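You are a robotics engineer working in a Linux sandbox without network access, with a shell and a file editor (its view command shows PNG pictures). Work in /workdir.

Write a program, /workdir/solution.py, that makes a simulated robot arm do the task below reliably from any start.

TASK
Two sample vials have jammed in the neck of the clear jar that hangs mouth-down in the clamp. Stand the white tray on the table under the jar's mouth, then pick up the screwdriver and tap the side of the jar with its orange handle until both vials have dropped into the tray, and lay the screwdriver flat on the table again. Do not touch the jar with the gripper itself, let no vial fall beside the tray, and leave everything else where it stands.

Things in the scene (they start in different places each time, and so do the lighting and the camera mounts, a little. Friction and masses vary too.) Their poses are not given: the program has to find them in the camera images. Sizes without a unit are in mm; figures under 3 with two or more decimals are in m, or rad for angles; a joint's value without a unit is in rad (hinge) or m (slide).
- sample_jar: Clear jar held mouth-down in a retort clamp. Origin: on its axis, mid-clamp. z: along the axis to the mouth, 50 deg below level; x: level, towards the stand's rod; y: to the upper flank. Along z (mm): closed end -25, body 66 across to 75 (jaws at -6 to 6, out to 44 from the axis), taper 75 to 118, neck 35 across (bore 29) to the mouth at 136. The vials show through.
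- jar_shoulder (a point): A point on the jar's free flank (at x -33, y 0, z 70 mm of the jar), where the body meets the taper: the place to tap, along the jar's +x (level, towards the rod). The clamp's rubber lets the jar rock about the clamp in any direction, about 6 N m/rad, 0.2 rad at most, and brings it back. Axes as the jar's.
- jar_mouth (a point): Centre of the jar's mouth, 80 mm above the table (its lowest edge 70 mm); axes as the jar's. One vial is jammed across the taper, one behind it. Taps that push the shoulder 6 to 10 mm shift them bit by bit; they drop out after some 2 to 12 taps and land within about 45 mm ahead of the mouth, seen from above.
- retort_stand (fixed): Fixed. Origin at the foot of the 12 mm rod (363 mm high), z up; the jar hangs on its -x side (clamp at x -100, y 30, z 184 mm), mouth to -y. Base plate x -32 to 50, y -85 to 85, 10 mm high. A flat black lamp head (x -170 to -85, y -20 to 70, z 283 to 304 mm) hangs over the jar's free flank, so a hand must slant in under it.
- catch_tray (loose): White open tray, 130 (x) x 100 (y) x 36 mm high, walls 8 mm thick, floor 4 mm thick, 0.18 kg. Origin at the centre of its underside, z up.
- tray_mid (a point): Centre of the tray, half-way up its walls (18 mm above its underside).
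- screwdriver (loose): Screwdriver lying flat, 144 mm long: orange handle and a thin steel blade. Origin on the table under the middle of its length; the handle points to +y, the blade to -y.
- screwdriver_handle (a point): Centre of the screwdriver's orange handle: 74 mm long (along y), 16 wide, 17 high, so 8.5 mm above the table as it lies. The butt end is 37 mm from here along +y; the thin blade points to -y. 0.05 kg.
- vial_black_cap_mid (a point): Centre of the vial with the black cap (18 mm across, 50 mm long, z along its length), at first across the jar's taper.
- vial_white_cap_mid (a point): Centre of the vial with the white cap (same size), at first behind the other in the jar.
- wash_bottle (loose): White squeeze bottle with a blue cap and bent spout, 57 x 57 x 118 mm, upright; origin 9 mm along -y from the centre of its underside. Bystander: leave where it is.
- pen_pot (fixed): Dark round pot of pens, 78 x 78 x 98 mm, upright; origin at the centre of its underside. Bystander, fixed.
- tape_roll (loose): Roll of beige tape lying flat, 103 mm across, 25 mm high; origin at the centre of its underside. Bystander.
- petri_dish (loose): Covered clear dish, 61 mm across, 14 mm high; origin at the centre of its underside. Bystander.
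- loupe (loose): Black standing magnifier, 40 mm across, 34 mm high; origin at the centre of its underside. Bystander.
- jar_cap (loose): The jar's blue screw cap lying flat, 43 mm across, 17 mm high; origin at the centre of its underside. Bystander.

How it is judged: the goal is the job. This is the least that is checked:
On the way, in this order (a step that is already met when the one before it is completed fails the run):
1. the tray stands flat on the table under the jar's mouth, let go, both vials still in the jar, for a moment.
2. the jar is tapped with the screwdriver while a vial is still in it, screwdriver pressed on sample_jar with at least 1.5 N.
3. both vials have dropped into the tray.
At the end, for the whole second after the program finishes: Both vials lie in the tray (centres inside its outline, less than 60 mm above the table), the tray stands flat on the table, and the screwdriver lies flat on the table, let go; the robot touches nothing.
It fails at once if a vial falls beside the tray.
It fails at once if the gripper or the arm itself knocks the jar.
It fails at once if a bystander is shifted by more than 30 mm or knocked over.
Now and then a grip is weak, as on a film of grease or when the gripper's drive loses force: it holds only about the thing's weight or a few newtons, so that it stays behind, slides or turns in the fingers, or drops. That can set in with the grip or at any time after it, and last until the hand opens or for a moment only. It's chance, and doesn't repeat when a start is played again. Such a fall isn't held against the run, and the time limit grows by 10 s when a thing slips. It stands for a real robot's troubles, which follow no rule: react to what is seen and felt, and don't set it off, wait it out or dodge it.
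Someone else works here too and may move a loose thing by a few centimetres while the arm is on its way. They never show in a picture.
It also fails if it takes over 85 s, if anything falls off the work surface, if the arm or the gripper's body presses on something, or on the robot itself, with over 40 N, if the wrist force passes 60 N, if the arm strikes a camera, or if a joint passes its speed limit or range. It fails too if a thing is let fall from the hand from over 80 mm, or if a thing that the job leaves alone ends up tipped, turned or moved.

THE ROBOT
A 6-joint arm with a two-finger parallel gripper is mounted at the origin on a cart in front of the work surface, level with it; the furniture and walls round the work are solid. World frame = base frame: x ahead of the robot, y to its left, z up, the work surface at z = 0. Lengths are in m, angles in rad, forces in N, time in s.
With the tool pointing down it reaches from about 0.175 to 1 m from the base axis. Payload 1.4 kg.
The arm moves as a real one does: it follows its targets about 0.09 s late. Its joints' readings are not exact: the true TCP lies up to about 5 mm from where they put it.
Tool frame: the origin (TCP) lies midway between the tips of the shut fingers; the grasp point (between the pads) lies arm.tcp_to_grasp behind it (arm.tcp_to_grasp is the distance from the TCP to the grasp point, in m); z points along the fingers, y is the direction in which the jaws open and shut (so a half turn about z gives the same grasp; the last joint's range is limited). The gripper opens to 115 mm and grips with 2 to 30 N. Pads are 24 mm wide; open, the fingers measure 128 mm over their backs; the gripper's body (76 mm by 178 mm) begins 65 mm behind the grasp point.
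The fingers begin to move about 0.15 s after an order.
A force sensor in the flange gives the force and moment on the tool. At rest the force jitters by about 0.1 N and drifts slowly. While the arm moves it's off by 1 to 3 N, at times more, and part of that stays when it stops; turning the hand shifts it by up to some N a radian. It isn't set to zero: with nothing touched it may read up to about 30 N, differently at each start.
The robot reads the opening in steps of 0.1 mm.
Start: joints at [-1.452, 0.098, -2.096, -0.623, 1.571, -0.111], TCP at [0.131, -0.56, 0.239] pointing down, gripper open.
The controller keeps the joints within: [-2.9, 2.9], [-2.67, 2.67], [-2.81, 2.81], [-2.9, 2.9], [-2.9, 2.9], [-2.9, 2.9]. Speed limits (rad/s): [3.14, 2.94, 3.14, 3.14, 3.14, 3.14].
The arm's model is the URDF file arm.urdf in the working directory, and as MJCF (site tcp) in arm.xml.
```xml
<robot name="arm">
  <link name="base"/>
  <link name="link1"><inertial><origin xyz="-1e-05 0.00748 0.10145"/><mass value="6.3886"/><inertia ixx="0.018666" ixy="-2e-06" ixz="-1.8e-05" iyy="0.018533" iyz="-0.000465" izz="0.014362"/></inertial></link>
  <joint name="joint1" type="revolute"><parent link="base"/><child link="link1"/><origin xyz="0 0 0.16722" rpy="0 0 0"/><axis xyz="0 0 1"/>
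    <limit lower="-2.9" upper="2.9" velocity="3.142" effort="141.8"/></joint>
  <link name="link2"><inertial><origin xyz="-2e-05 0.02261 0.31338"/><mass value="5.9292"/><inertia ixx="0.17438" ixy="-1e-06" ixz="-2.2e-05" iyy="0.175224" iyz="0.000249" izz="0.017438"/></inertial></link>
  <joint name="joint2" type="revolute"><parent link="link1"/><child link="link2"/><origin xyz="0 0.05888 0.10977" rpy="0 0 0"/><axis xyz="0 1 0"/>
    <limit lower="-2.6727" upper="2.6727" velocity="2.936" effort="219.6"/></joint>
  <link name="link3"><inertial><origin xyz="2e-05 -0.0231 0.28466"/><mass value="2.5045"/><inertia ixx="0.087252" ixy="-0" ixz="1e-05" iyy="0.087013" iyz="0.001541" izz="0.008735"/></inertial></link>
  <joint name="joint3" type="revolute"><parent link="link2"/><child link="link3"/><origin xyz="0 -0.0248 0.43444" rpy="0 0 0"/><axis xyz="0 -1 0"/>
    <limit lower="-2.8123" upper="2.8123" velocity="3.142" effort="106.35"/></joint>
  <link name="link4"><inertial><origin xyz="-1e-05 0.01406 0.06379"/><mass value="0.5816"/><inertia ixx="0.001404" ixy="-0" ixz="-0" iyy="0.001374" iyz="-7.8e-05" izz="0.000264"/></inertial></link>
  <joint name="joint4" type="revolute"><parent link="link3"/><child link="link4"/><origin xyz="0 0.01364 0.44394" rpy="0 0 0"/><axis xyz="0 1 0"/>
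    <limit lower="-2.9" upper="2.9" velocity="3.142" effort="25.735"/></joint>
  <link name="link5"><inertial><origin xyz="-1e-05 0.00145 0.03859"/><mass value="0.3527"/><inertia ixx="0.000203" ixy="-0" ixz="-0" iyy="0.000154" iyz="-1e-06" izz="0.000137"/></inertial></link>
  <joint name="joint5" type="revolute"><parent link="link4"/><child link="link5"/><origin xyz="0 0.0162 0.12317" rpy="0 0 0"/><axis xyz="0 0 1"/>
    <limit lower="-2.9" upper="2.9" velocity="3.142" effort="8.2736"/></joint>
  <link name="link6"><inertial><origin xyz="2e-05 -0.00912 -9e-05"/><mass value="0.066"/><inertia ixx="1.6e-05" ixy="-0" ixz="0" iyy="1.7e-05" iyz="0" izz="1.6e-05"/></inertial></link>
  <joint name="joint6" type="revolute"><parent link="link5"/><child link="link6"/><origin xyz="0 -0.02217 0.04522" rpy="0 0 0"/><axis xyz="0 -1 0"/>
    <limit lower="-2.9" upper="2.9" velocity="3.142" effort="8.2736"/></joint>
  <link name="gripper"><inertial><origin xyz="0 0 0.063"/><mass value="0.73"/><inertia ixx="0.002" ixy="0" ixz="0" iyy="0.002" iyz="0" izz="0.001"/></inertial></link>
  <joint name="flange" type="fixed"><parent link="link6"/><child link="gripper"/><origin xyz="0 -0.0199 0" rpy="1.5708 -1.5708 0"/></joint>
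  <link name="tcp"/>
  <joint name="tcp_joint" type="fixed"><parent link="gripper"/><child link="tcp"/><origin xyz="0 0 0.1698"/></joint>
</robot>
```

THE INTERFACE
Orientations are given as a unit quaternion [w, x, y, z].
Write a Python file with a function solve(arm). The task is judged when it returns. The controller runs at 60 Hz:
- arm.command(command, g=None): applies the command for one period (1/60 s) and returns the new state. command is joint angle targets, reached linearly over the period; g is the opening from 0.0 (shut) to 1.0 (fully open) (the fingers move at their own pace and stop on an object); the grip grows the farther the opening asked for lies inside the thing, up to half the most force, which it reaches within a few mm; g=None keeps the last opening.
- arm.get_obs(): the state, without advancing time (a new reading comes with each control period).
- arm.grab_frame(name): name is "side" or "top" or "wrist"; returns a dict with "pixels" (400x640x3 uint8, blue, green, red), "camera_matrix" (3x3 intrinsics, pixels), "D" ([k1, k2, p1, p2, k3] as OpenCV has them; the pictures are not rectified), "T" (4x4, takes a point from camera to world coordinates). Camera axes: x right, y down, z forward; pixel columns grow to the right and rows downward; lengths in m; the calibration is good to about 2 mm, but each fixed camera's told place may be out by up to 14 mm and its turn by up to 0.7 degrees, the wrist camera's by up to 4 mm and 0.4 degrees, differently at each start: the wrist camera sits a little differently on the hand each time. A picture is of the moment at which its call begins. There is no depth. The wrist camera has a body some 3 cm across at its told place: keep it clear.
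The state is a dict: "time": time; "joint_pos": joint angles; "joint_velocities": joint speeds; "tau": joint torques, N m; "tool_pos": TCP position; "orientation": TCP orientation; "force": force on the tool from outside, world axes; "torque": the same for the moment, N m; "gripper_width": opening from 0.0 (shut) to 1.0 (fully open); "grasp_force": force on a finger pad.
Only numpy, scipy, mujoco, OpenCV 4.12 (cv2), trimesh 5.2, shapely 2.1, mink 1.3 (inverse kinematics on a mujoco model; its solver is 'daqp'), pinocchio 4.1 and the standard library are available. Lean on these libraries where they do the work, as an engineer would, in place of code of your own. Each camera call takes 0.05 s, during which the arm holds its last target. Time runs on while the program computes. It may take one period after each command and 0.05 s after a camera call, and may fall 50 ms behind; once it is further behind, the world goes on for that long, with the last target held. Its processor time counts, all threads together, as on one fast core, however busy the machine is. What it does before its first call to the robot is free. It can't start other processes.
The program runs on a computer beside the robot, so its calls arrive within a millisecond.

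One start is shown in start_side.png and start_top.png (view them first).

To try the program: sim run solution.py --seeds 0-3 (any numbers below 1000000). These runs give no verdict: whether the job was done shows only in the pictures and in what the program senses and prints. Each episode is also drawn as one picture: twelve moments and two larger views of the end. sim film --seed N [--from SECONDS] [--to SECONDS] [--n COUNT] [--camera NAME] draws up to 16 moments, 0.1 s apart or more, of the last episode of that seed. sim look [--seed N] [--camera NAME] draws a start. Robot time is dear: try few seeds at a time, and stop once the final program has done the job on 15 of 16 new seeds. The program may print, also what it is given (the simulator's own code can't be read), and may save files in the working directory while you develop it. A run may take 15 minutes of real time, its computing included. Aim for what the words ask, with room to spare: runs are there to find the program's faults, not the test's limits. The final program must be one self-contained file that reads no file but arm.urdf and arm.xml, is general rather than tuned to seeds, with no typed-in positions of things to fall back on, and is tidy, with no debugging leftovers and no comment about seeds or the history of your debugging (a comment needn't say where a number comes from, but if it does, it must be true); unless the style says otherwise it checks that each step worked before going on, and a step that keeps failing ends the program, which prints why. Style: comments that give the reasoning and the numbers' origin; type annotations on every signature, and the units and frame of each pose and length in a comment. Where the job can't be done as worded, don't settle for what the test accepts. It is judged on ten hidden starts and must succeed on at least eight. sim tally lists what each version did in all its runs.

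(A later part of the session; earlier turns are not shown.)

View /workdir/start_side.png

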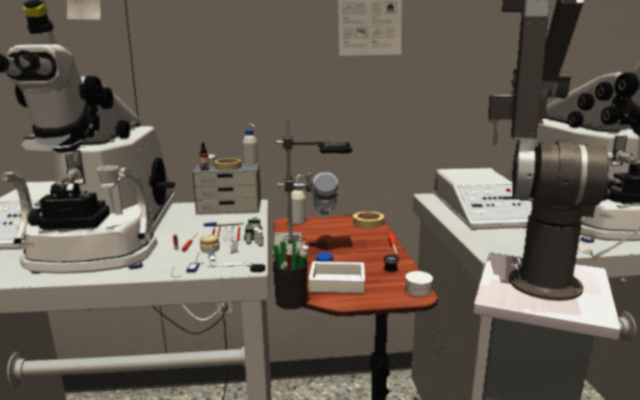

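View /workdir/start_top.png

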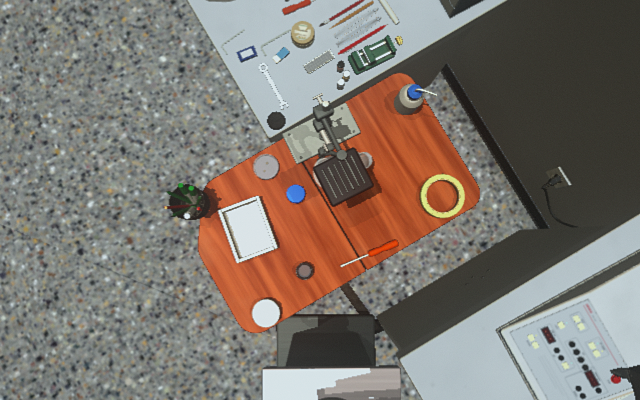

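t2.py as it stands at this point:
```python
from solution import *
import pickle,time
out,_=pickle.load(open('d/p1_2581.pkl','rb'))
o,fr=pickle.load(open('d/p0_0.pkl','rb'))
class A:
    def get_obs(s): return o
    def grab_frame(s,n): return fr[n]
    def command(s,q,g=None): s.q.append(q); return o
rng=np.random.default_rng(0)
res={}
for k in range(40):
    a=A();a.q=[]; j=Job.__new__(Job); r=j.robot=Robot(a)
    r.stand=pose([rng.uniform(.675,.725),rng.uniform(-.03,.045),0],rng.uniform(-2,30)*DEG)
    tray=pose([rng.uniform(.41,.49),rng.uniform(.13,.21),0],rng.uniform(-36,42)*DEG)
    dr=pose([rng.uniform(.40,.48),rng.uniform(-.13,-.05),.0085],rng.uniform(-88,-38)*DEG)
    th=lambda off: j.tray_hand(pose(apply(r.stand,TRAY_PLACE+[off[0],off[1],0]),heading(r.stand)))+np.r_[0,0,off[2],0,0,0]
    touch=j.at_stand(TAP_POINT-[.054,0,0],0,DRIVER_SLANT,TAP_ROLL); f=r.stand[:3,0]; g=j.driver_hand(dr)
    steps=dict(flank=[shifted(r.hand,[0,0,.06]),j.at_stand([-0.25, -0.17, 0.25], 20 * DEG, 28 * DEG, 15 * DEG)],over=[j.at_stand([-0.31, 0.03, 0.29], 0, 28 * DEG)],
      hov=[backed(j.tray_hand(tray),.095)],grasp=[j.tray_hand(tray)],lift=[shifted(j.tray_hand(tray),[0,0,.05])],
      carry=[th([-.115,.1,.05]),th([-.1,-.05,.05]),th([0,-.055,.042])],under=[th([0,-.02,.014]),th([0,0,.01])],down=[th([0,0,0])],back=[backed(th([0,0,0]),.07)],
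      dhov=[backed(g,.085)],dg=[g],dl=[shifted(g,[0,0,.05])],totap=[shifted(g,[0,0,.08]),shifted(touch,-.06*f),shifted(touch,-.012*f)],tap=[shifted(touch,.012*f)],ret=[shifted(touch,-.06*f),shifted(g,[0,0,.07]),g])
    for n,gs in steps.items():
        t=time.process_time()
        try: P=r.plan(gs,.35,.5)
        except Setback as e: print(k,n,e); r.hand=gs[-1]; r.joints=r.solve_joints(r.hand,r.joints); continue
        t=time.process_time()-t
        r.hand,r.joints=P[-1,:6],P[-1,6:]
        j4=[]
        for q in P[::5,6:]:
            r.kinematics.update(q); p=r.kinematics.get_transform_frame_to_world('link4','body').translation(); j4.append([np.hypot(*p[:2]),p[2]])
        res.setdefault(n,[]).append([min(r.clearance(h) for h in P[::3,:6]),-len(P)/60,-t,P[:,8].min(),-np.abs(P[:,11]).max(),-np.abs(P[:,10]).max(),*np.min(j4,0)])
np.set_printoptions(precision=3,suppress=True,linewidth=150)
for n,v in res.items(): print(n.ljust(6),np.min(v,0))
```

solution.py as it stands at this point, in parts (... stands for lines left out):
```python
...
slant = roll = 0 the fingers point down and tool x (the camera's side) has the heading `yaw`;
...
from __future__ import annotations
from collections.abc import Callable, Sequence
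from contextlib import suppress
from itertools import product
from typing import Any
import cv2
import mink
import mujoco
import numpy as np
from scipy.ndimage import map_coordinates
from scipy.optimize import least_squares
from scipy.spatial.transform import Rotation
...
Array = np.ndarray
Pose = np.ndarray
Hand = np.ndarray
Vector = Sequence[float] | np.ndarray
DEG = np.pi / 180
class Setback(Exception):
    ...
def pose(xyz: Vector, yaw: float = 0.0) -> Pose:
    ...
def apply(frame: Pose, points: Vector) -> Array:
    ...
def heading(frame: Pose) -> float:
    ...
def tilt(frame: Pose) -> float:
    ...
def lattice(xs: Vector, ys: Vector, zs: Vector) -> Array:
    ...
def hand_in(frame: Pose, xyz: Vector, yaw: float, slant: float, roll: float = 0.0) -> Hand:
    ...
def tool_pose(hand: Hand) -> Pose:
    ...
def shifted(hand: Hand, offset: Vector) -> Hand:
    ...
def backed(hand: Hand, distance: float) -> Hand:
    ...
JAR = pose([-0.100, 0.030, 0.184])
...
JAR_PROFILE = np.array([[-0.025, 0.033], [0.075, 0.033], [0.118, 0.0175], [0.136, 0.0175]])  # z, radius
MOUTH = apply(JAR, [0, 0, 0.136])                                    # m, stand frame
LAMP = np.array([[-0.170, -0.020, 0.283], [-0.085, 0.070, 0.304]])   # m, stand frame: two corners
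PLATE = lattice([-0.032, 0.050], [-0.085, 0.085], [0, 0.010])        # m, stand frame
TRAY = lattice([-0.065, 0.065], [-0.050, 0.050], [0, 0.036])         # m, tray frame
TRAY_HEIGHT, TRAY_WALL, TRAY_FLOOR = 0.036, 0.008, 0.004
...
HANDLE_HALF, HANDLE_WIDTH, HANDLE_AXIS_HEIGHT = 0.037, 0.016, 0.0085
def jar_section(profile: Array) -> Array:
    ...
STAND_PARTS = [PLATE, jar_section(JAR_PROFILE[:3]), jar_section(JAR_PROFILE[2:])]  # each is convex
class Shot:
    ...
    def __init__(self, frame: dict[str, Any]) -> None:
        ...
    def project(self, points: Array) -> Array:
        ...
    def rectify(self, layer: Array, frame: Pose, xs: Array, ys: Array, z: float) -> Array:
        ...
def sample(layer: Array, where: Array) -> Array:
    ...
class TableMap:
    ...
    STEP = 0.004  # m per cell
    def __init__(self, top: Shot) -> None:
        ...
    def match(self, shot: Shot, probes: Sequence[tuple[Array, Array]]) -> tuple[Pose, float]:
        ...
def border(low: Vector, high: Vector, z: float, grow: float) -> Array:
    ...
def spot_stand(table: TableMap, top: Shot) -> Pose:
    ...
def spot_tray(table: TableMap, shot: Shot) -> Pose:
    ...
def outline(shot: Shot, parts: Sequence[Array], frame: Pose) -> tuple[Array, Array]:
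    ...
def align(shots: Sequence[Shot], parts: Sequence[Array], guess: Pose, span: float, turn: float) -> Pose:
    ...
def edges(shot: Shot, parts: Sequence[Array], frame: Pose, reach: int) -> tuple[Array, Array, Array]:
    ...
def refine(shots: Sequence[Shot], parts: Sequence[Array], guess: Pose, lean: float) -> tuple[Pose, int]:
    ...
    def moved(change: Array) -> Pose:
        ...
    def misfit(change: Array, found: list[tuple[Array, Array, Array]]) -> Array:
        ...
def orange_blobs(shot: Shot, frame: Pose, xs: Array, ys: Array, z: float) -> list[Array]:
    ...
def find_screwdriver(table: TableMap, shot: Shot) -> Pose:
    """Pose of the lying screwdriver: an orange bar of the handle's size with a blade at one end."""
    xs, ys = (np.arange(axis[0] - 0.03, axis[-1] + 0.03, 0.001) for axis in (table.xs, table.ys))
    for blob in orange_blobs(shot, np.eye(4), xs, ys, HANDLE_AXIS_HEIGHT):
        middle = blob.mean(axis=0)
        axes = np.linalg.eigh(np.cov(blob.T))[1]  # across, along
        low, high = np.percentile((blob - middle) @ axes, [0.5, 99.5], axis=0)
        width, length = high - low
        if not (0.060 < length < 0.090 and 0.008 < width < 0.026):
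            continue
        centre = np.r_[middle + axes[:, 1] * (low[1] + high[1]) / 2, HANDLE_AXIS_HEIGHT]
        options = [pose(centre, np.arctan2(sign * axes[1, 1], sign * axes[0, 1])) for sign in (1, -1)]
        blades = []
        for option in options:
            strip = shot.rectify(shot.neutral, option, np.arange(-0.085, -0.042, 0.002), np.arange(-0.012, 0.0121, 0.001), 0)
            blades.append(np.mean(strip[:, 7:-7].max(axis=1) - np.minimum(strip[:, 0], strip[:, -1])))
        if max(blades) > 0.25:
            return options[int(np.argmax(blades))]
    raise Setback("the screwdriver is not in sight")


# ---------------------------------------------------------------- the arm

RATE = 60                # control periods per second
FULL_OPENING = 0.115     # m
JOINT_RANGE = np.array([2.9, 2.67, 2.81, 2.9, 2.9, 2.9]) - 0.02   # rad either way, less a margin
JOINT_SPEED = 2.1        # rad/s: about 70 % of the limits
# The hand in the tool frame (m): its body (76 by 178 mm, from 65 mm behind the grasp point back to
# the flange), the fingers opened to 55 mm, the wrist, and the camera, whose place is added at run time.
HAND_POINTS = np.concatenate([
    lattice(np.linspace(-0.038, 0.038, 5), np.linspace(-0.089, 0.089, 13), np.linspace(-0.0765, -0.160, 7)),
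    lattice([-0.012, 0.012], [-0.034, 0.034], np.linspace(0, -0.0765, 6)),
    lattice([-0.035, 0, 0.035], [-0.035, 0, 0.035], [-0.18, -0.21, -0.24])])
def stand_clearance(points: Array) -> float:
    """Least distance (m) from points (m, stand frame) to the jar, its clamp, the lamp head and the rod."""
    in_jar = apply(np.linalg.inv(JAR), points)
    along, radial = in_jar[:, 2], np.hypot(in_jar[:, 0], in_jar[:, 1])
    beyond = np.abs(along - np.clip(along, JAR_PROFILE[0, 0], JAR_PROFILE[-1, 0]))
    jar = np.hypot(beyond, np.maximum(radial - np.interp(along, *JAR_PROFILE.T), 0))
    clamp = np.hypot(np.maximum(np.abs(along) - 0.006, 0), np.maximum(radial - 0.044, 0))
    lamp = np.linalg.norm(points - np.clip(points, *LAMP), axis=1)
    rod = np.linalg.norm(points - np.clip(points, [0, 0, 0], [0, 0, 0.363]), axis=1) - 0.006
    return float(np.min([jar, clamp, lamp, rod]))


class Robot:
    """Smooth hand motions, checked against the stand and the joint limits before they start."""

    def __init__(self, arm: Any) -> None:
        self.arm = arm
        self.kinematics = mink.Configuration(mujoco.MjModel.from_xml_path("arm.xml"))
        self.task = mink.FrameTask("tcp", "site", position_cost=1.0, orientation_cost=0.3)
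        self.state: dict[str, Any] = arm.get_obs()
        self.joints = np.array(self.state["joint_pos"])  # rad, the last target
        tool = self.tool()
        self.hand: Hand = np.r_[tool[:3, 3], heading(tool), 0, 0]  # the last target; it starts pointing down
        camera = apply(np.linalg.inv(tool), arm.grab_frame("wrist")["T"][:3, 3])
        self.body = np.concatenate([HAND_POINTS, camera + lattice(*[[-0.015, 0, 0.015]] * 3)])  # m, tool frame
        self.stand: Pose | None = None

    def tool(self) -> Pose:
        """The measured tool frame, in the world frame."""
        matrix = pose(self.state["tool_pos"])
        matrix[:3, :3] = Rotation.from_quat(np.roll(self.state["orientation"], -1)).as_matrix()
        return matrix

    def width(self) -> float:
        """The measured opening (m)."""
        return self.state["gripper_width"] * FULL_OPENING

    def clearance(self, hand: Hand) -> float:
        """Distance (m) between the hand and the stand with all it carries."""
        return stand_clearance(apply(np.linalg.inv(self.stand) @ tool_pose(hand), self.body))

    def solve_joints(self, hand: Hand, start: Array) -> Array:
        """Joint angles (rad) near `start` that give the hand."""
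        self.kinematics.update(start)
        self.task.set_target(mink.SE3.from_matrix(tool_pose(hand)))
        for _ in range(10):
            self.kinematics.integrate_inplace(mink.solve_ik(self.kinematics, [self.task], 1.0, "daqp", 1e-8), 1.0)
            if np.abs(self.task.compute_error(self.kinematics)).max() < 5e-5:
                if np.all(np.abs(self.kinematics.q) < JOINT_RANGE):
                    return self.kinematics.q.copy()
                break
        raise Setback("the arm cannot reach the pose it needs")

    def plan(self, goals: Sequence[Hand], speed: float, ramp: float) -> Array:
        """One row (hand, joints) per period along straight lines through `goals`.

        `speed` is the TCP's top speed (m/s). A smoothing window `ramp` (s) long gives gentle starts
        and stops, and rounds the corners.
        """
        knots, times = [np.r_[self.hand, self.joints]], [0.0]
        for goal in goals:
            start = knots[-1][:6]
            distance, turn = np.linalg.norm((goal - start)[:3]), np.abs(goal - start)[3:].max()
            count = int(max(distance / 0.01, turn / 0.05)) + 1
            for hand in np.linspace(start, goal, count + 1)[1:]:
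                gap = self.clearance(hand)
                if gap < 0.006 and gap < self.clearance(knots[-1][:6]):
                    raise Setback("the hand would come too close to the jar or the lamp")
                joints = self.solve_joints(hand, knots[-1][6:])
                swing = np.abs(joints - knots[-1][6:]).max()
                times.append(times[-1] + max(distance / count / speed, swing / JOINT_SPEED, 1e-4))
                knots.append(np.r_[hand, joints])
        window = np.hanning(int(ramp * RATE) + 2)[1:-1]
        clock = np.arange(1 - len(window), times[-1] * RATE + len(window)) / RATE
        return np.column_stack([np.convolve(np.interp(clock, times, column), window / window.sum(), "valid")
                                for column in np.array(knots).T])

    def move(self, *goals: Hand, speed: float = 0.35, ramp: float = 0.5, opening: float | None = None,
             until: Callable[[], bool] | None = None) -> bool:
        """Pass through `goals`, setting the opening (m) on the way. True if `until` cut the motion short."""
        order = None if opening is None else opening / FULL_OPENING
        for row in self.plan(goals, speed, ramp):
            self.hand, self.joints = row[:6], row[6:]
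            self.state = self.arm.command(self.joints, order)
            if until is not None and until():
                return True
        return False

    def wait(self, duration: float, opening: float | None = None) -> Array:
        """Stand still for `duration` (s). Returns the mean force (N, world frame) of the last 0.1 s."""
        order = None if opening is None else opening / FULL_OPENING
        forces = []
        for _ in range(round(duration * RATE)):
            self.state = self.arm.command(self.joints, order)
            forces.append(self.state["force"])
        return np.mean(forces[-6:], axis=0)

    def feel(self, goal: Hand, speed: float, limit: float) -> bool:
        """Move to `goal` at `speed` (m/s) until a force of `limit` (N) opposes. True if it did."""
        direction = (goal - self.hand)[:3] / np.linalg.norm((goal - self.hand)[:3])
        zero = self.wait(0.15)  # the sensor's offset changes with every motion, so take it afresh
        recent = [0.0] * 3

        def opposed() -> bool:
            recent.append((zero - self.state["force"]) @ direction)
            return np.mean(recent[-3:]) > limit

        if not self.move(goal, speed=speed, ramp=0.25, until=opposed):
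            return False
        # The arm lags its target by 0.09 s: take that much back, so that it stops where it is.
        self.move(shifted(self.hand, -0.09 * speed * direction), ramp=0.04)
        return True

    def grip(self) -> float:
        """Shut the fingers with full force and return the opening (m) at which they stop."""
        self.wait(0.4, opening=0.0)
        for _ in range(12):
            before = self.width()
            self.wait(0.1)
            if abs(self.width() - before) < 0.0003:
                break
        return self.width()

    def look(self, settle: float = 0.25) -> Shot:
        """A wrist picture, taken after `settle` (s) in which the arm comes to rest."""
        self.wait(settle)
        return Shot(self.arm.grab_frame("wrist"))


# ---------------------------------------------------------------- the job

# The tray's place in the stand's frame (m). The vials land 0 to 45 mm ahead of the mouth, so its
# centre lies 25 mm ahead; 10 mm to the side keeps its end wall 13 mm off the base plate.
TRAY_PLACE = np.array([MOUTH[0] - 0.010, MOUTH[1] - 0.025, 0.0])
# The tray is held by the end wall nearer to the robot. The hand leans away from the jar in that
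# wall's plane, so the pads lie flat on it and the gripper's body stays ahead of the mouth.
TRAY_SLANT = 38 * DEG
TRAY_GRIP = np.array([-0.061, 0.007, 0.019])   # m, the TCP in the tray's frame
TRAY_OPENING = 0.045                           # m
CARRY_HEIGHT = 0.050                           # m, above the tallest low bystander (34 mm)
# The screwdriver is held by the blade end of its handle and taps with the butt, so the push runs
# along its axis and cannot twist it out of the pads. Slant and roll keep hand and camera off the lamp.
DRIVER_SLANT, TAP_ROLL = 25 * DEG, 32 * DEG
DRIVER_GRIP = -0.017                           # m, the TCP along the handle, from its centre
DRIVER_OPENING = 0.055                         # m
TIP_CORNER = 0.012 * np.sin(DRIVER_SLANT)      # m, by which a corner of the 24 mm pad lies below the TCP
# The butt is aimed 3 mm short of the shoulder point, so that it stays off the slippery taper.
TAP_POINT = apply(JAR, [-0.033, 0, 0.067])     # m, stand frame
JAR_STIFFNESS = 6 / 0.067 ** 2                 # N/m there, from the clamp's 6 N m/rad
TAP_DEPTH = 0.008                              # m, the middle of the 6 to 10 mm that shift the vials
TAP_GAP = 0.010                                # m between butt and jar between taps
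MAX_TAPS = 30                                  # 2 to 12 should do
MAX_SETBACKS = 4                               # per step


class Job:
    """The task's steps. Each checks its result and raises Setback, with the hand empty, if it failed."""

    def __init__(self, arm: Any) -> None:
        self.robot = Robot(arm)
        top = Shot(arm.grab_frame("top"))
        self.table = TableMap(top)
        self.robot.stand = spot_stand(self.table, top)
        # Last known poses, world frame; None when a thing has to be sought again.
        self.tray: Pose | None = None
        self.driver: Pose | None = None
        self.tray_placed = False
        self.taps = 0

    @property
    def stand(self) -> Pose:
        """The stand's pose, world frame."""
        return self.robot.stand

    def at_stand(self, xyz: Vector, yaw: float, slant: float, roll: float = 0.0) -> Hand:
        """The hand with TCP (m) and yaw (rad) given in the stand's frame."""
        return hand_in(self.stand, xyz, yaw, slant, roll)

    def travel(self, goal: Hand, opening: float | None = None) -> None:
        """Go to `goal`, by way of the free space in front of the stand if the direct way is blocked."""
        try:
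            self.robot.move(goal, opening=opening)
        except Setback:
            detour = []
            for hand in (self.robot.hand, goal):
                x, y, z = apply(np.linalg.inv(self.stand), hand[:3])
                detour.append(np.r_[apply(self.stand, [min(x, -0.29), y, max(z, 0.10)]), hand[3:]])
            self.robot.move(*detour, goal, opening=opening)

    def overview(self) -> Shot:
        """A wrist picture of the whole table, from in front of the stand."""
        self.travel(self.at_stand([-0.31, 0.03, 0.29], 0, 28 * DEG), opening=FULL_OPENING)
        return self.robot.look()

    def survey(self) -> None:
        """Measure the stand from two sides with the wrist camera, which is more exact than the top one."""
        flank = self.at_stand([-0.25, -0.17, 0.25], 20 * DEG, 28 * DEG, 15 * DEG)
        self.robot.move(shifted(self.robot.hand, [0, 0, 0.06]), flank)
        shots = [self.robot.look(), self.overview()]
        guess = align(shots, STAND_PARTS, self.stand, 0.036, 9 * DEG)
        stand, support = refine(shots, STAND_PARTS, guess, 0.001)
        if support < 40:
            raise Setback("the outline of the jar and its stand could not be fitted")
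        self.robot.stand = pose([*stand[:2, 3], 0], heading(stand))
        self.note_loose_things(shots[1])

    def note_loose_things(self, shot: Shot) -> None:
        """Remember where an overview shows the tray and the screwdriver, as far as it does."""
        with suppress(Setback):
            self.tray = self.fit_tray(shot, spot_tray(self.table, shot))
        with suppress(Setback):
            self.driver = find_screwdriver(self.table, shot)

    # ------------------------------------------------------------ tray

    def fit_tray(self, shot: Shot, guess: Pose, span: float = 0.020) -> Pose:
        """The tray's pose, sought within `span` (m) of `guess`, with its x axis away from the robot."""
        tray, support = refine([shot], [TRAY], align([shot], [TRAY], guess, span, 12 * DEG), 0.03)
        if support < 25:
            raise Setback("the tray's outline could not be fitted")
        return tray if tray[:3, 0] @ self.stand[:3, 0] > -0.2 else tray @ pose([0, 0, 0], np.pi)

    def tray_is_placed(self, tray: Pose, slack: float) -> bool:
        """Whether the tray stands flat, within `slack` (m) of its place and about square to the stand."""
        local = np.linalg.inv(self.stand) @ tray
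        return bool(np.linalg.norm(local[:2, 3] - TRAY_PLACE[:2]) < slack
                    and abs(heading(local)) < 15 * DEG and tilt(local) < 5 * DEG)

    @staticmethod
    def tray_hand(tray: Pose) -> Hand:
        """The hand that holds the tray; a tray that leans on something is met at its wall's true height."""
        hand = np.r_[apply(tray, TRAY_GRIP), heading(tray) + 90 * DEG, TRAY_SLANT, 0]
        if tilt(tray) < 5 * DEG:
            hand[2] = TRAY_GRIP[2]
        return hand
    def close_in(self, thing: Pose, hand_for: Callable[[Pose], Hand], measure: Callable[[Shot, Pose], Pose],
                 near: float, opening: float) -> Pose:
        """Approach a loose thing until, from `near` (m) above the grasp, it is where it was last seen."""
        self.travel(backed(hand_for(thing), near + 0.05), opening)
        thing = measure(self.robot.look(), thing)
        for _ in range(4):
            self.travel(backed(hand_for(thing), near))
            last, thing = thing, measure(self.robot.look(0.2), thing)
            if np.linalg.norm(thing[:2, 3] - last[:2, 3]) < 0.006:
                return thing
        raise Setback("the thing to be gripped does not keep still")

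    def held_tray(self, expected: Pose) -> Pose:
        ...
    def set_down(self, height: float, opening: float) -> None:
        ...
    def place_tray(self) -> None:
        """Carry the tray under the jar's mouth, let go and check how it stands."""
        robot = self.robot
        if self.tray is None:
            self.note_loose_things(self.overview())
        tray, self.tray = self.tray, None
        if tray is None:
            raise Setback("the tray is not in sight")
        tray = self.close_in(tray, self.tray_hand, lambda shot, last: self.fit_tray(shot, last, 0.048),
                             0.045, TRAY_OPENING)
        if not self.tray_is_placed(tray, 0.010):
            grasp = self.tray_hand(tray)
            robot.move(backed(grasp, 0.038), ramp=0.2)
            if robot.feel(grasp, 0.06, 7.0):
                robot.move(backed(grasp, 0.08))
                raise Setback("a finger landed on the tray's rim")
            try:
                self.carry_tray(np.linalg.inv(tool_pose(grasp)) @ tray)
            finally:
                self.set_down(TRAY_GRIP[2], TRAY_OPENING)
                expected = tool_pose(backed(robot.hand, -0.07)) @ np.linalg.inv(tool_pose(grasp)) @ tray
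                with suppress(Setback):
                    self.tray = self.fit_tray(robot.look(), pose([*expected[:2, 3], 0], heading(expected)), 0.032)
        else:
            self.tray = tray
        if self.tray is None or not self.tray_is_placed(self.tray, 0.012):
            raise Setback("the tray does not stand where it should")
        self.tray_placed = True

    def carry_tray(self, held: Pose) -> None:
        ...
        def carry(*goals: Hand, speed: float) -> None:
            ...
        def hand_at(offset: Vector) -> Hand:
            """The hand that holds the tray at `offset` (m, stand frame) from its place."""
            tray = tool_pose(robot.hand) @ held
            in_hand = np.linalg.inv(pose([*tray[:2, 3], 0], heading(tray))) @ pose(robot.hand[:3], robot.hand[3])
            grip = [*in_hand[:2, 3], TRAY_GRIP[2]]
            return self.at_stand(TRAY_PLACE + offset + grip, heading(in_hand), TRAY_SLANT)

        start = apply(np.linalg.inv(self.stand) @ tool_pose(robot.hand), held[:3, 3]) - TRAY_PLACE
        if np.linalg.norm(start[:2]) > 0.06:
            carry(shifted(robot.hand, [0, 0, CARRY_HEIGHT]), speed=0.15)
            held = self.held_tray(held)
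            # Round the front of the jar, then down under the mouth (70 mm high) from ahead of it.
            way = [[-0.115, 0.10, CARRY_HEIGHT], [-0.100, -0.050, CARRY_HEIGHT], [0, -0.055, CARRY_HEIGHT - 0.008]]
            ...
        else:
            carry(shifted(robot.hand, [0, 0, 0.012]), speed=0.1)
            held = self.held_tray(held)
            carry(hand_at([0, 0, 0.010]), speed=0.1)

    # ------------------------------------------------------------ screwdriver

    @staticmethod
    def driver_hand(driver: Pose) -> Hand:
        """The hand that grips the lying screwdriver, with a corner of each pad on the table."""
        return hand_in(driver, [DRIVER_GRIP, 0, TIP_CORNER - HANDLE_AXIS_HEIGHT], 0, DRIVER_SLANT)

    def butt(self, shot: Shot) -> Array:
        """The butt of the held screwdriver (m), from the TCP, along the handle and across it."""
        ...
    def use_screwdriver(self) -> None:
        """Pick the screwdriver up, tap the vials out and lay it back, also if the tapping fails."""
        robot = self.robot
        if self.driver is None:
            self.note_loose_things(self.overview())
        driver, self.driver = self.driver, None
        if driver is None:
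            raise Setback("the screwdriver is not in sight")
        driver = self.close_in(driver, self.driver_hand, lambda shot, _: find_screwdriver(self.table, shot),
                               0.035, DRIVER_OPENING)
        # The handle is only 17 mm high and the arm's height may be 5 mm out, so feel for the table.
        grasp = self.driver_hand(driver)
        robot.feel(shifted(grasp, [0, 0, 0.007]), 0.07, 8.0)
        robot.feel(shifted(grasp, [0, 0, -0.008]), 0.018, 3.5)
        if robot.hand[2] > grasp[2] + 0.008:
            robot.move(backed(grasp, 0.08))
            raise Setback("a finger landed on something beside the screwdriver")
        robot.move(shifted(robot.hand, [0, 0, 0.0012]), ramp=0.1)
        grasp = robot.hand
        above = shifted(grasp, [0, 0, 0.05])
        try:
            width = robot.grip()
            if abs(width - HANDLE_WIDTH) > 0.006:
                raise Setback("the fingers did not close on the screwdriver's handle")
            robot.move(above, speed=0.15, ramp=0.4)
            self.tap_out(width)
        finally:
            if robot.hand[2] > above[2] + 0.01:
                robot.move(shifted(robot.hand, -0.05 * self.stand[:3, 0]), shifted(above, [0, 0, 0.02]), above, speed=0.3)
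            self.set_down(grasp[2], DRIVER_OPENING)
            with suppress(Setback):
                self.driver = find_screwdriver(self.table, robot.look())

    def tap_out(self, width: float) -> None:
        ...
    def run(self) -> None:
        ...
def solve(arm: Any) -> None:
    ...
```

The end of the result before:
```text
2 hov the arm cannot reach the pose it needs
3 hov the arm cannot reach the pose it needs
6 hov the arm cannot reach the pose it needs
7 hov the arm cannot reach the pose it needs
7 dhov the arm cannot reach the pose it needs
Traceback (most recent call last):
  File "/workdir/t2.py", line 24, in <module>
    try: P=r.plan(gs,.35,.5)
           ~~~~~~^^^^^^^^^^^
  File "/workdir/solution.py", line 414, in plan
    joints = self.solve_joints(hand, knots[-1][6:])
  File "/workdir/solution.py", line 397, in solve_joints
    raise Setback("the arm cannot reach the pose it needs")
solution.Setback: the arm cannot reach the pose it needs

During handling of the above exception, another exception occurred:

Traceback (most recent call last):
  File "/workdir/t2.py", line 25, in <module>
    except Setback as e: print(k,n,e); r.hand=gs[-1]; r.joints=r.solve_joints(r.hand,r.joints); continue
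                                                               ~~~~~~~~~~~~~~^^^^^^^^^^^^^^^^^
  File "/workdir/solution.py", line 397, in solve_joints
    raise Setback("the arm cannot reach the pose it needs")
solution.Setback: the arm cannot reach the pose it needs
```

```bash
cd /workdir; sed -i 's/^rng=/import solution; solution.JOINT_RANGE[:]=4\nrng=/' t2.py; python t2.py
```

```text
2 hov the arm cannot reach the pose it needs
6 hov the arm cannot reach the pose it needs
8 hov the hand would come too close to the jar or the lamp
8 carry the hand would come too close to the jar or the lamp
10 hov the hand would come too close to the jar or the lamp
12 hov the arm cannot reach the pose it needs
Traceback (most recent call last):
  File "/workdir/t2.py", line 25, in <module>
    try: P=r.plan(gs,.35,.5)
           ~~~~~~^^^^^^^^^^^
  File "/workdir/solution.py", line 414, in plan
    joints = self.solve_joints(hand, knots[-1][6:])
  File "/workdir/solution.py", line 397, in solve_joints
    raise Setback("the arm cannot reach the pose it needs")
solution.Setback: the arm cannot reach the pose it needs

During handling of the above exception, another exception occurred:

Traceback (most recent call last):
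  File "/workdir/t2.py", line 26, in <module>
    except Setback as e: print(k,n,e); r.hand=gs[-1]; r.joints=r.solve_joints(r.hand,r.joints); continue
                                                               ~~~~~~~~~~~~~~^^^^^^^^^^^^^^^^^
  File "/workdir/solution.py", line 397, in solve_joints
    raise Setback("the arm cannot reach the pose it needs")
solution.Setback: the arm cannot reach the pose it needs
```

```bash
cd /workdir; python - <<'E'
import re
s=open('part2.py').read()
s=s.replace("TRAY_SLANT = 38","TRAY_SLANT = 22").replace("[-0.061, 0.007, 0.019]","[-0.061, -0.011, 0.016]")
a=s.index("    def travel(");b=s.index("    def note_loose_things")
s=s[:a]+'''    def travel(self, *goals: Hand, opening: float | None = None) -> None:
        """Pass through `goals`, by way of the free space in front of the stand if the direct way is blocked."""
        try:
            self.robot.move(*goals, opening=opening)
        except Setback:
            # Upright in the detour, since a hand slanted outwards folds the elbow against its limit.
            detour = []
            for hand in (self.robot.hand, goals[0]):
                x, y, z = apply(np.linalg.inv(self.stand), hand[:3])
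                detour.append(np.r_[apply(self.stand, [min(x, -0.28), y, max(z, 0.07)]), hand[3], 5 * DEG, 0])
            self.robot.move(*detour, *goals, opening=opening)

    def overview(self) -> Shot:
        """A wrist picture of the whole table from above."""
        self.travel(self.at_stand([-0.28, 0.03, 0.33], 0, 15 * DEG), opening=FULL_OPENING)
        return self.robot.look()

    def survey(self) -> None:
        """Measure the stand from two sides with the wrist camera, which is more exact than the top one."""
        robot = self.robot
        robot.move(shifted(robot.hand, [0, 0, 0.05]), self.at_stand([-0.14, -0.21, 0.22], 10 * DEG, 18 * DEG, 22 * DEG))
        shots = [robot.look()]
        robot.move(self.at_stand([-0.24, -0.12, 0.13], 30 * DEG, 35 * DEG))
        shots.append(robot.look())
        guess = align(shots, STAND_PARTS, self.stand, 0.036, 9 * DEG)
        stand, support = refine(shots, STAND_PARTS, guess, 0.001)
        if support < 40:
            raise Setback("the outline of the jar and its stand could not be fitted")
        # The top camera's error is much the same for the loose things as for the stand.
        correction = pose([*(stand[:2, 3] - self.stand[:2, 3]), 0])
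        self.tray, self.driver = (None if thing is None else correction @ thing for thing in (self.tray, self.driver))
        robot.stand = pose([*stand[:2, 3], 0], heading(stand))

'''+s[b:]
s=s.replace("        self.taps = 0\n","        self.taps = 0\n        self.note_loose_things(top)\n")
s=s.replace("self.tray = self.fit_tray(shot, spot_tray(self.table, shot))","self.tray = spot_tray(self.table, shot)")
s=s.replace('''        self.travel(backed(hand_for(thing), near + 0.05), opening)
''','''        first = backed(hand_for(thing), near)
        self.travel(shifted(first, [0, 0, 0.025]), first, opening=opening)
''').replace("0.035, DRIVER_OPENING)","0.055, DRIVER_OPENING)").replace("0.045, TRAY_OPENING)","0.055, TRAY_OPENING)").replace("backed(grasp, 0.038)","backed(grasp, 0.040)")
open('part2.py','w').write(s)
s=open('t2.py').read()
a=s.index("    steps=dict(");b=s.index("      carry=")
s=s[:a]+'''    steps=dict(flank=[shifted(r.hand,[0,0,.05]),j.at_stand([-0.14, -0.21, 0.22], 10 * DEG, 18 * DEG, 22 * DEG)],v2=[j.at_stand([-0.24, -0.12, 0.13], 30 * DEG, 35 * DEG)],
      hov=[shifted(backed(j.tray_hand(tray),.055),[0,0,.025]),backed(j.tray_hand(tray),.055)],grasp=[j.tray_hand(tray)],lift=[shifted(j.tray_hand(tray),[0,0,.05])],
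'''+s[b:]
s=s.replace("dhov=[backed(g,.085)]","dhov=[shifted(backed(g,.055),[0,0,.025]),backed(g,.055)]").replace("[0,0,.07]),g])","[0,0,.07]),g],up=[backed(g,.07)],over=[j.at_stand([-0.28, 0.03, 0.33], 0, 15 * DEG)],hov2=[shifted(backed(j.tray_hand(tray),.055),[0,0,.025])])")
s=s.replace("(.41,.49),rng.uniform(.13,.21)","(.42,.49),rng.uniform(.13,.21)")
s=s.replace("except Setback as e: print(k,n,e); r.hand=gs[-1]; r.joints=r.solve_joints(r.hand,r.joints); continue","""except Setback as e:
            print(k,n,e,end=' ')
            try: j.travel(*gs); print('detour ok'); continue
            except Setback as e: print('FAIL',e,gs[-1].round(2),r.stand[:2,3],heading(r.stand)); break""").replace("solution.JOINT_RANGE[:]=4","")
open('t2.py','w').write(s)
E
cat part1.py part2.py > solution.py; python t2.py
```

```text
7 over the arm cannot reach the pose it needs detour ok
8 hov the hand would come too close to the jar or the lamp FAIL the hand would come too close to the jar or the lamp [0.43 0.12 0.07 2.3  0.38 0.  ] [0.69701886 0.04159429] 0.24428790666525185
10 hov the hand would come too close to the jar or the lamp FAIL the hand would come too close to the jar or the lamp [0.45 0.15 0.07 2.25 0.38 0.  ] [0.7213712  0.04259446] -0.02669303488154788
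13 hov the hand would come too close to the jar or the lamp FAIL the hand would come too close to the jar or the lamp [0.42 0.1  0.07 2.26 0.38 0.  ] [0.67830412 0.0330988 ] 0.0023401423575471285
15 hov2 the hand would come too close to the jar or the lamp detour ok
16 hov the hand would come too close to the jar or the lamp FAIL the hand would come too close to the jar or the lamp [0.44 0.11 0.07 2.07 0.38 0.  ] [0.69532552 0.03824692] -0.010853496908537172
17 hov the hand would come too close to the jar or the lamp FAIL the hand would come too close to the jar or the lamp [0.45 0.08 0.07 2.12 0.38 0.  ] [ 0.70763073 -0.00946132] 0.3575283630871251
21 hov the hand would come too close to the jar or the lamp FAIL the hand would come too close to the jar or the lamp [0.43 0.07 0.07 2.28 0.38 0.  ] [ 0.7039168  -0.01544027] 0.25887966062814904
26 hov the hand would come too close to the jar or the lamp FAIL the hand would come too close to the jar or the lamp [0.45 0.11 0.07 2.29 0.38 0.  ] [0.67963727 0.01340689] 0.07525019033004597
30 hov the hand would come too close to the jar or the lamp FAIL the hand would come too close to the jar or the lamp [0.44 0.13 0.07 2.28 0.38 0.  ] [0.71221904 0.03389069] 0.042687502511207995
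31 hov the hand would come too close to the jar or the lamp detour ok
31 hov2 the hand would come too close to the jar or the lamp detour ok
37 hov the hand would come too close to the jar or the lamp FAIL the arm cannot reach the pose it needs [0.41 0.16 0.07 1.25 0.38 0.  ] [ 0.67620066 -0.01774739] 0.45848751338265503
39 dhov the hand would come too close to the jar or the lamp FAIL the hand would come too close to the jar or the lamp [ 0.46 -0.06  0.05 -1.33  0.44  0.  ] [0.6826004  0.01424704] 0.35393328387617695
flank  [ 0.139 -2.517 -0.167 -2.324 -1.24  -2.062  0.31   0.406]
v2     [ 0.091 -1.017 -0.048 -2.684 -1.773 -2.182  0.204  0.244]
hov    [ 0.006 -1.85  -0.113 -2.76  -2.241 -2.182  0.171  0.216]
grasp  [ 0.014 -0.667 -0.018 -2.739 -2.241 -1.955  0.174  0.163]
lift   [ 0.028 -0.65  -0.019 -2.7   -2.202 -1.954  0.19   0.163]
carry  [ 0.012 -2.2   -0.161 -2.711 -2.675 -1.954  0.189  0.213]
under  [ 0.025 -0.7   -0.02  -2.264 -2.578 -1.934  0.375  0.244]
down   [ 0.019 -0.533 -0.004 -2.264 -2.533 -1.934  0.375  0.234]
back   [ 0.019 -0.7   -0.023 -2.262 -2.555 -1.934  0.375  0.234]
dhov   [ 0.017 -2.433 -0.198 -2.751 -2.555 -1.967  0.156  0.181]
dg     [ 0.017 -0.667 -0.018 -2.741 -1.491 -1.406  0.156  0.131]
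dl     [ 0.017 -0.65  -0.018 -2.703 -1.428 -1.406  0.173  0.131]
totap  [ 0.017 -1.933 -0.092 -2.724 -1.428 -2.265  0.173  0.181]
tap    [ 0.017 -0.583 -0.009 -2.572 -0.992 -2.265  0.25   0.238]
ret    [ 0.017 -2.117 -0.116 -2.717 -1.428 -2.265  0.173  0.131]
up     [ 0.017 -0.7   -0.02  -2.767 -1.508 -1.406  0.151  0.131]
over   [ 0.009 -1.55  -0.095 -2.765 -1.508 -1.783  0.156  0.195]
hov2   [ 0.006 -1.6   -0.104 -2.77  -2.241 -1.955  0.166  0.241]
```

```bash
cd /workdir; python - <<'E'
s=open('part2.py').read()
s=s.replace("TRAY_SLANT = 22","TRAY_SLANT = 13").replace("[-0.061, -0.011, 0.016]","[-0.061, -0.023, 0.015]")
s=s.replace("lattice([-0.035, 0, 0.035], [-0.035, 0, 0.035], [-0.18, -0.21, -0.24])])","[[0.035 * np.cos(a), 0.035 * np.sin(a), z] for a in np.arange(8) * 45 * DEG for z in (-0.19, -0.22, -0.255)]])")
s=s.replace("shifted(first, [0, 0, 0.025])","shifted(first, [0, 0, 0.015])")
open('part2.py','w').write(s)
E
sed -i 's/\[0,0,.025\]/[0,0,.015]/g; s/range(40)/range(80)/; s/r.stand=pose(\[rng.uniform(.675,.725)/r.stand=pose([rng.uniform(.68,.72)/' t2.py
cat part1.py part2.py > solution.py; python t2.py
```

```text
7 over the arm cannot reach the pose it needs detour ok
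8 hov the hand would come too close to the jar or the lamp detour ok
8 hov2 the hand would come too close to the jar or the lamp detour ok
10 hov2 the hand would come too close to the jar or the lamp detour ok
13 hov2 the hand would come too close to the jar or the lamp detour ok
15 hov the hand would come too close to the jar or the lamp detour ok
15 hov2 the hand would come too close to the jar or the lamp detour ok
16 hov the hand would come too close to the jar or the lamp detour ok
16 hov2 the hand would come too close to the jar or the lamp detour ok
17 hov the hand would come too close to the jar or the lamp detour ok
17 hov2 the hand would come too close to the jar or the lamp detour ok
21 hov the hand would come too close to the jar or the lamp detour ok
21 hov2 the hand would come too close to the jar or the lamp detour ok
26 hov the hand would come too close to the jar or the lamp FAIL the hand would come too close to the jar or the lamp [0.45 0.1  0.07 2.29 0.23 0.  ] [0.68370982 0.01340689] 0.07525019033004597
30 hov the hand would come too close to the jar or the lamp detour ok
30 hov2 the hand would come too close to the jar or the lamp detour ok
31 hov the hand would come too close to the jar or the lamp detour ok
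31 hov2 the hand would come too close to the jar or the lamp detour ok
37 hov the hand would come too close to the jar or the lamp FAIL the arm cannot reach the pose it needs [0.41 0.16 0.07 1.25 0.23 0.  ] [ 0.68096053 -0.01774739] 0.45848751338265503
39 dhov the hand would come too close to the jar or the lamp FAIL the hand would come too close to the jar or the lamp [ 0.46 -0.06  0.05 -1.33  0.44  0.  ] [0.68608032 0.01424704] 0.35393328387617695
43 hov the hand would come too close to the jar or the lamp detour ok
43 dhov the hand would come too close to the jar or the lamp FAIL the hand would come too close to the jar or the lamp [ 0.47 -0.02  0.05 -1.38  0.44  0.  ] [0.69867134 0.03180014] 0.34526037670418624
44 hov2 the hand would come too close to the jar or the lamp detour ok
55 dl the hand would come too close to the jar or the lamp FAIL the hand would come too close to the jar or the lamp [ 0.47 -0.04  0.06 -1.31  0.44  0.  ] [0.69531352 0.01243304] 0.515651040571662
56 hov the hand would come too close to the jar or the lamp FAIL the hand would come too close to the jar or the lamp [0.46 0.14 0.07 2.25 0.23 0.  ] [0.68048406 0.00622563] 0.06713919031880103
69 hov the hand would come too close to the jar or the lamp detour ok
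69 hov2 the hand would come too close to the jar or the lamp detour ok
71 hov2 the hand would come too close to the jar or the lamp detour ok
72 dhov the hand would come too close to the jar or the lamp FAIL the hand would come too close to the jar or the lamp [ 0.46 -0.02  0.05 -1.47  0.44  0.  ] [ 0.69264887 -0.00174705] 0.2411063206683641
73 hov the hand would come too close to the jar or the lamp FAIL the hand would come too close to the jar or the lamp [0.45 0.08 0.07 2.01 0.23 0.  ] [ 0.68037561 -0.00804353] 0.18891151600265177
74 dhov the hand would come too close to the jar or the lamp FAIL the hand would come too close to the jar or the lamp [ 0.47 -0.09  0.05 -1.48  0.44  0.  ] [ 0.69523606 -0.01173206] 0.12949715151479926
76 hov the hand would come too close to the jar or the lamp detour ok
76 hov2 the hand would come too close to the jar or the lamp detour ok
77 hov the hand would come too close to the jar or the lamp detour ok
77 hov2 the hand would come too close to the jar or the lamp detour ok
79 hov the hand would come too close to the jar or the lamp detour ok
79 carry the hand would come too close to the jar or the lamp detour ok
79 dhov the hand would come too close to the jar or the lamp FAIL the hand would come too close to the jar or the lamp [ 0.47 -0.03  0.05 -1.43  0.44  0.  ] [0.69866666 0.03224185] 0.2576924545007671
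flank  [ 0.138 -2.517 -0.153 -2.331 -1.236 -2.062  0.308  0.406]
v2     [ 0.091 -1.017 -0.056 -2.677 -1.766 -2.182  0.206  0.244]
hov    [ 0.006 -1.817 -0.103 -2.729 -2.278 -2.182  0.186  0.244]
grasp  [ 0.006 -0.667 -0.018 -2.717 -2.356 -1.798  0.189  0.192]
lift   [ 0.01  -0.65  -0.017 -2.693 -2.336 -1.798  0.199  0.192]
carry  [ 0.005 -2.217 -0.142 -2.693 -2.664 -1.798  0.199  0.242]
under  [ 0.022 -0.7   -0.022 -2.309 -2.562 -1.789  0.357  0.242]
down   [ 0.017 -0.533 -0.005 -2.309 -2.515 -1.789  0.357  0.232]
back   [ 0.017 -0.7   -0.022 -2.306 -2.529 -1.789  0.357  0.232]
dhov   [ 0.013 -2.383 -0.178 -2.744 -2.529 -1.873  0.156  0.181]
dg     [ 0.016 -0.667 -0.021 -2.741 -1.525 -1.413  0.156  0.13 ]
dl     [ 0.016 -0.65  -0.016 -2.705 -1.465 -1.413  0.173  0.13 ]
totap  [ 0.017 -1.933 -0.12  -2.737 -1.465 -2.265  0.172  0.18 ]
tap    [ 0.017 -0.583 -0.01  -2.594 -1.021 -2.265  0.241  0.237]
ret    [ 0.017 -2.117 -0.137 -2.731 -1.465 -2.265  0.172  0.13 ]
up     [ 0.016 -0.7   -0.02  -2.767 -1.542 -1.413  0.151  0.13 ]
over   [ 0.01  -1.55  -0.093 -2.782 -1.542 -1.788  0.156  0.194]
hov2   [ 0.008 -1.617 -0.086 -2.726 -2.244 -1.815  0.179  0.261]
```

```bash
cd /workdir; for s in $(seq 15 50); do sim look --seed $s --camera top >/dev/null; done; cat > t3.py <<'E'
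from solution import *
import pickle
o,fr=pickle.load(open('d/p0_0.pkl','rb')); L=[]
for s in range(2,51):
    f=dict(fr['top']); f['pixels']=cv2.imread(f'pics/look_{s}.png'); sh=Shot(f); tm=TableMap(sh)
    sc=[]; m=tm.match
    def mm(*a):
        r=m(*a); sc.append(round(r[1],2)); return r
    tm.match=mm
    try:
        st=spot_stand(tm,sh); tr=spot_tray(tm,sh); d=find_screwdriver(tm,sh)
    except Setback as e: print(s,e,sc); continue
    c=pose([*(np.array([.552,.0])*0),0]); I=np.linalg.inv(st)
    v=lambda T:[int(T[0,3]*1000),int(T[1,3]*1000),int(heading(T)/DEG)]
    print(s,v(st),v(I@tr),v(I@d),sc,(tm.centre*1000).round()[:2]); L.append((st,tr,d,tm.centre))
pickle.dump(L,open('d/layouts.pkl','wb'))
E
python t3.py
```

```text
2 [716, 12, 6] [-224, 200, 7] [-255, -66, -83] [0.89, 1.0] [562. -10.]
3 [708, 4, 18] [-167, 235, 16] [-270, -7, -91] [0.91, 1.0] [562. -14.]
4 [716, 36, 6] [-256, 199, -15] [-277, -57, -65] [0.9, 1.0] [530.   0.]
5 [728, 40, 9] [-231, 207, 19] [-307, -77, -93] [0.82, 1.0] [550.  -6.]
6 [728, 16, 9] [-225, 242, 11] [-296, -64, -79] [0.92, 1.0] [564.  -2.]
7 [736, 68, 9] [-241, 176, -3] [-258, -61, -53] [0.85, 1.0] [568.  18.]
8 [708, 64, 26] [-189, 212, -32] [-296, -9, -84] [0.92, 1.0] [544.   0.]
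9 [740, -11, 18] [-213, 275, 3] [-293, 19, -74] [0.89, 1.0] [556. -24.]
10 [744, 36, 9] [-233, 219, 24] [-291, -28, -56] [0.82, 1.0] [558.  14.]
11 [688, 16, 2] [-226, 160, 16] [-259, -97, -65] [0.87, 1.0] [526. -12.]
12 [708, 52, 6] [-237, 149, -12] [-274, -69, -86] [0.89, 1.0] [552.   2.]
13 [748, 40, 9] [-257, 175, -19] [-300, -114, -74] [0.86, 1.0] [574. -18.]
14 [720, 20, 26] [-161, 270, -28] [-311, 35, -99] [0.88, 1.0] [534. -12.]
15 [728, 36, 2] [-250, 172, 28] [-273, -135, -48] [0.81, 1.0] [554. -16.]
16 [728, 12, 9] [-230, 215, 24] [-287, -82, -85] [0.9, 1.0] [560. -16.]
17 [744, 8, 13] [-227, 262, -48] [-297, -25, -92] [0.92, 1.0] [568. -14.]
18 [716, 20, 2] [-221, 175, -40] [-257, -95, -61] [0.85, 1.0] [550. -20.]
19 [712, 48, 2] [-242, 148, 4] [-255, -120, -48] [0.87, 1.0] [552.  -4.]
20 [708, 40, 18] [-196, 198, 7] [-286, -65, -100] [0.84, 1.0] [558.   8.]
21 [704, 24, 2] [-245, 184, 4] [-288, -107, -79] [0.87, 1.0] [534.   8.]
22 [700, 0, 18] [-180, 235, 3] [-280, -23, -66] [0.91, 1.0] [534. -10.]
23 [732, 48, 6] [-250, 179, -15] [-274, -66, -62] [0.85, 1.0] [560.  18.]
24 [724, 4, 13] [-178, 192, -7] [-300, -46, -93] [0.93, 0.99] [568. -22.]
25 [712, 0, 9] [-199, 250, -7] [-258, -5, -79] [0.91, 1.0] [560.  10.]
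26 [716, 8, 18] [-161, 241, -39] [-265, 23, -66] [0.9, 0.99] [544.  -2.]
27 [736, 24, 9] [-191, 228, -23] [-280, -58, -79] [0.89, 1.0] [568.  12.]
28 [736, 68, 6] [-239, 133, -19] [-314, -108, -90] [0.85, 1.0] [554.  12.]
29 [688, 24, 9] [-178, 206, -35] [-250, -70, -56] [0.89, 1.0] [536. -12.]
30 [724, 12, 18] [-157, 215, 3] [-261, 0, -68] [0.9, 1.0] [564. -14.]
31 [740, 12, 18] [-192, 235, -52] [-298, -4, -68] [0.85, 1.0] [554.   4.]
32 [704, 32, 9] [-200, 222, -7] [-284, -84, -87] [0.92, 1.0] [548.   6.]
33 [696, 12, 6] [-247, 170, 20] [-274, -120, -74] [0.87, 1.0] [530. -24.]
34 [712, 44, 18] [-168, 180, 20] [-256, -76, -63] [0.9, 1.0] [570.  -8.]
35 [712, 20, 26] [-127, 240, -60] [-301, 37, -108] [0.88, 1.0] [548.   0.]
36 [696, 8, 13] [-184, 235, -31] [-279, -42, -67] [0.9, 1.0] [536. -24.]
37 [716, 28, 22] [-199, 222, -48] [-305, 10, -96] [0.92, 1.0] [540. -10.]
38 [708, 4, 18] [-176, 246, -16] [-287, -15, -69] [0.9, 1.0] [536. -20.]
39 [732, 16, 9] [-236, 179, -11] [-283, -38, -91] [0.89, 1.0] [570. -22.]
40 [724, 16, 2] [-251, 136, -20] [-304, -92, -83] [0.83, 1.0] [542. -28.]
41 [724, 36, 22] [-205, 238, 12] [-328, -33, -102] [0.85, 1.0] [528.  -4.]
42 [716, 20, 18] [-181, 256, -44] [-309, -31, -79] [0.89, 1.0] [530.   0.]
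43 [736, -7, 22] [-184, 259, -56] [-274, 56, -84] [0.9, 1.0] [564. -10.]
44 [708, -3, 26] [-108, 270, -64] [-258, 48, -103] [0.92, 1.0] [554. -20.]
45 [712, 28, 22] [-170, 241, -24] [-290, 21, -107] [0.92, 1.0] [538.  -2.]
46 [752, -11, 18] [-190, 230, 7] [-322, -21, -90] [0.85, 0.98] [568. -22.]
47 [736, 24, 2] [-258, 173, -8] [-291, -107, -79] [0.87, 1.0] [562. -26.]
48 [704, 28, 22] [-181, 224, -36] [-285, 0, -94] [0.92, 0.99] [538. -12.]
49 [708, 16, 18] [-183, 236, -16] [-320, -40, -103] [0.89, 1.0] [544. -16.]
50 [724, 32, 26] [-181, 230, 12] [-286, 37, -88] [0.86, 1.0] [548. -10.]
```

```bash
cd /workdir; python - <<'E'
s=open('part2.py').read()
s=s.replace("way = [[-0.115, 0.10, CARRY_HEIGHT], [-0.100, -0.050, CARRY_HEIGHT]","way = [[-0.125, 0.19, CARRY_HEIGHT], [-0.110, -0.050, CARRY_HEIGHT]")
a=s.index("    @staticmethod\n    def driver_hand");b=s.index("    def butt(")
s=s[:a]+'''    def driver_hand(self, driver: Pose) -> Hand:
        """The hand that grips the lying screwdriver, with a corner of a pad on the table.

        If the screwdriver lies close to the jar, the hand rolls about the handle to keep clear.
        """
        hands = []
        for roll in np.array([0, 6, -6, 12, -12, 18, -18]) * DEG:
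            height = TIP_CORNER + (DRIVER_OPENING / 2 + 0.005) * abs(np.sin(roll))  # of the TCP, above the table
            offset = [DRIVER_GRIP, (HANDLE_AXIS_HEIGHT - height) * np.tan(roll), height - HANDLE_AXIS_HEIGHT]
            hands.append(hand_in(driver, offset, 0, DRIVER_SLANT, roll))
        gaps = [min(self.robot.clearance(shifted(hand, [0, 0, rise])) for rise in (0, 0.04, 0.08)) for hand in hands]
        return hands[int(np.argmax(np.minimum(gaps, 0.018)))]

'''+s[b:]
s=s.replace("DRIVER_OPENING = 0.055","DRIVER_OPENING = 0.046")
s=s.replace('''            self.robot.move(*goals, opening=opening)
        except Setback:
            # Upright in the detour, since a hand slanted outwards folds the elbow against its limit.
            detour = []
            for hand in (self.robot.hand, goals[0]):
                x, y, z = apply(np.linalg.inv(self.stand), hand[:3])
                detour.append(np.r_[apply(self.stand, [min(x, -0.28), y, max(z, 0.07)]), hand[3], 5 * DEG, 0])
            self.robot.move(*detour, *goals, opening=opening)
''','''XX''').replace('''        try:
XX''','''        for front in (None, -0.27, -0.30):  # m, the detour's x in the stand's frame
            detour = []
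            for hand in (self.robot.hand, goals[0]) if front else ():
                x, y, z = apply(np.linalg.inv(self.stand), hand[:3])
                # Upright, since a hand slanted outwards folds the elbow against its limit.
                detour.append(np.r_[apply(self.stand, [min(x, front), y, max(z, 0.07)]), hand[3], 0, 0])
            with suppress(Setback):
                self.robot.move(*detour, *goals, opening=opening)
                return
        raise Setback("the hand has no free way past the jar and the lamp")
''')
s=s.replace("self.at_stand([-0.24, -0.12, 0.13], 30 * DEG, 35 * DEG)","self.at_stand([-0.26, -0.11, 0.11], 30 * DEG, 38 * DEG)")
open('part2.py','w').write(s)
s=open('t2.py').read()
a=s.index("    r.stand=pose");b=s.index("    th=")
s=s[:a]+'''    st,tray,dr,c=LY[k%len(LY)]; sh=pose([.535-c[0],-.005-c[1],0]); r.stand=sh@st
    def dis():
        a=rng.uniform(0,6.28); return pose([.035*np.cos(a),.035*np.sin(a),0])
    tray=dis()@sh@tray; dr=dis()@sh@dr
'''+s[b:]
s=s.replace("res={}","res={}; LY=pickle.load(open('d/layouts.pkl','rb'))").replace("range(80)","range(98)").replace("th([-.115,.1,.05]),th([-.1,","th([-.125,.19,.05]),th([-.11,").replace("[-0.24, -0.12, 0.13], 30 * DEG, 35 * DEG","[-0.26, -0.11, 0.11], 30 * DEG, 38 * DEG")
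open('t2.py','w').write(s)
E
cat part1.py part2.py > solution.py; python t2.py | grep -v 'hov2.*ok'
```

```text
1 hov the hand would come too close to the jar or the lamp detour ok
32 hov the hand would come too close to the jar or the lamp detour ok
44 hov the hand would come too close to the jar or the lamp detour ok
48 hov the hand would come too close to the jar or the lamp detour ok
58 hov the hand would come too close to the jar or the lamp detour ok
69 hov the hand would come too close to the jar or the lamp detour ok
77 hov the hand would come too close to the jar or the lamp detour ok
97 hov the hand would come too close to the jar or the lamp detour ok
flank  [ 0.14  -2.517 -0.145 -2.312 -1.191 -2.061  0.315  0.412]
v2     [ 0.094 -1.1   -0.054 -2.687 -1.762 -2.234  0.197  0.223]
hov    [ 0.006 -1.85  -0.089 -2.775 -2.241 -2.234  0.167  0.223]
grasp  [ 0.006 -0.667 -0.016 -2.768 -2.259 -1.798  0.168  0.189]
lift   [ 0.009 -0.65  -0.017 -2.742 -2.239 -1.798  0.178  0.189]
carry  [ 0.014 -2.4   -0.144 -2.742 -2.627 -1.798  0.178  0.239]
under  [ 0.022 -0.7   -0.021 -2.27  -2.513 -1.783  0.373  0.245]
down   [ 0.017 -0.533 -0.005 -2.27  -2.461 -1.783  0.373  0.235]
back   [ 0.017 -0.7   -0.023 -2.268 -2.477 -1.783  0.373  0.235]
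dhov   [ 0.011 -2.433 -0.162 -2.746 -2.477 -1.878  0.159  0.183]
dg     [ 0.011 -0.667 -0.017 -2.743 -1.558 -1.38   0.159  0.132]
dl     [ 0.019 -0.65  -0.016 -2.708 -1.5   -1.38   0.174  0.132]
totap  [ 0.019 -2.017 -0.107 -2.73  -1.5   -2.265  0.174  0.182]
tap    [ 0.017 -0.583 -0.009 -2.559 -0.954 -2.265  0.255  0.246]
ret    [ 0.017 -2.217 -0.126 -2.725 -1.5   -2.265  0.174  0.132]
up     [ 0.011 -0.7   -0.021 -2.766 -1.574 -1.38   0.155  0.132]
over   [ 0.011 -1.633 -0.084 -2.777 -1.574 -1.775  0.155  0.197]
hov2   [ 0.007 -1.683 -0.084 -2.774 -2.219 -1.81   0.168  0.258]
```

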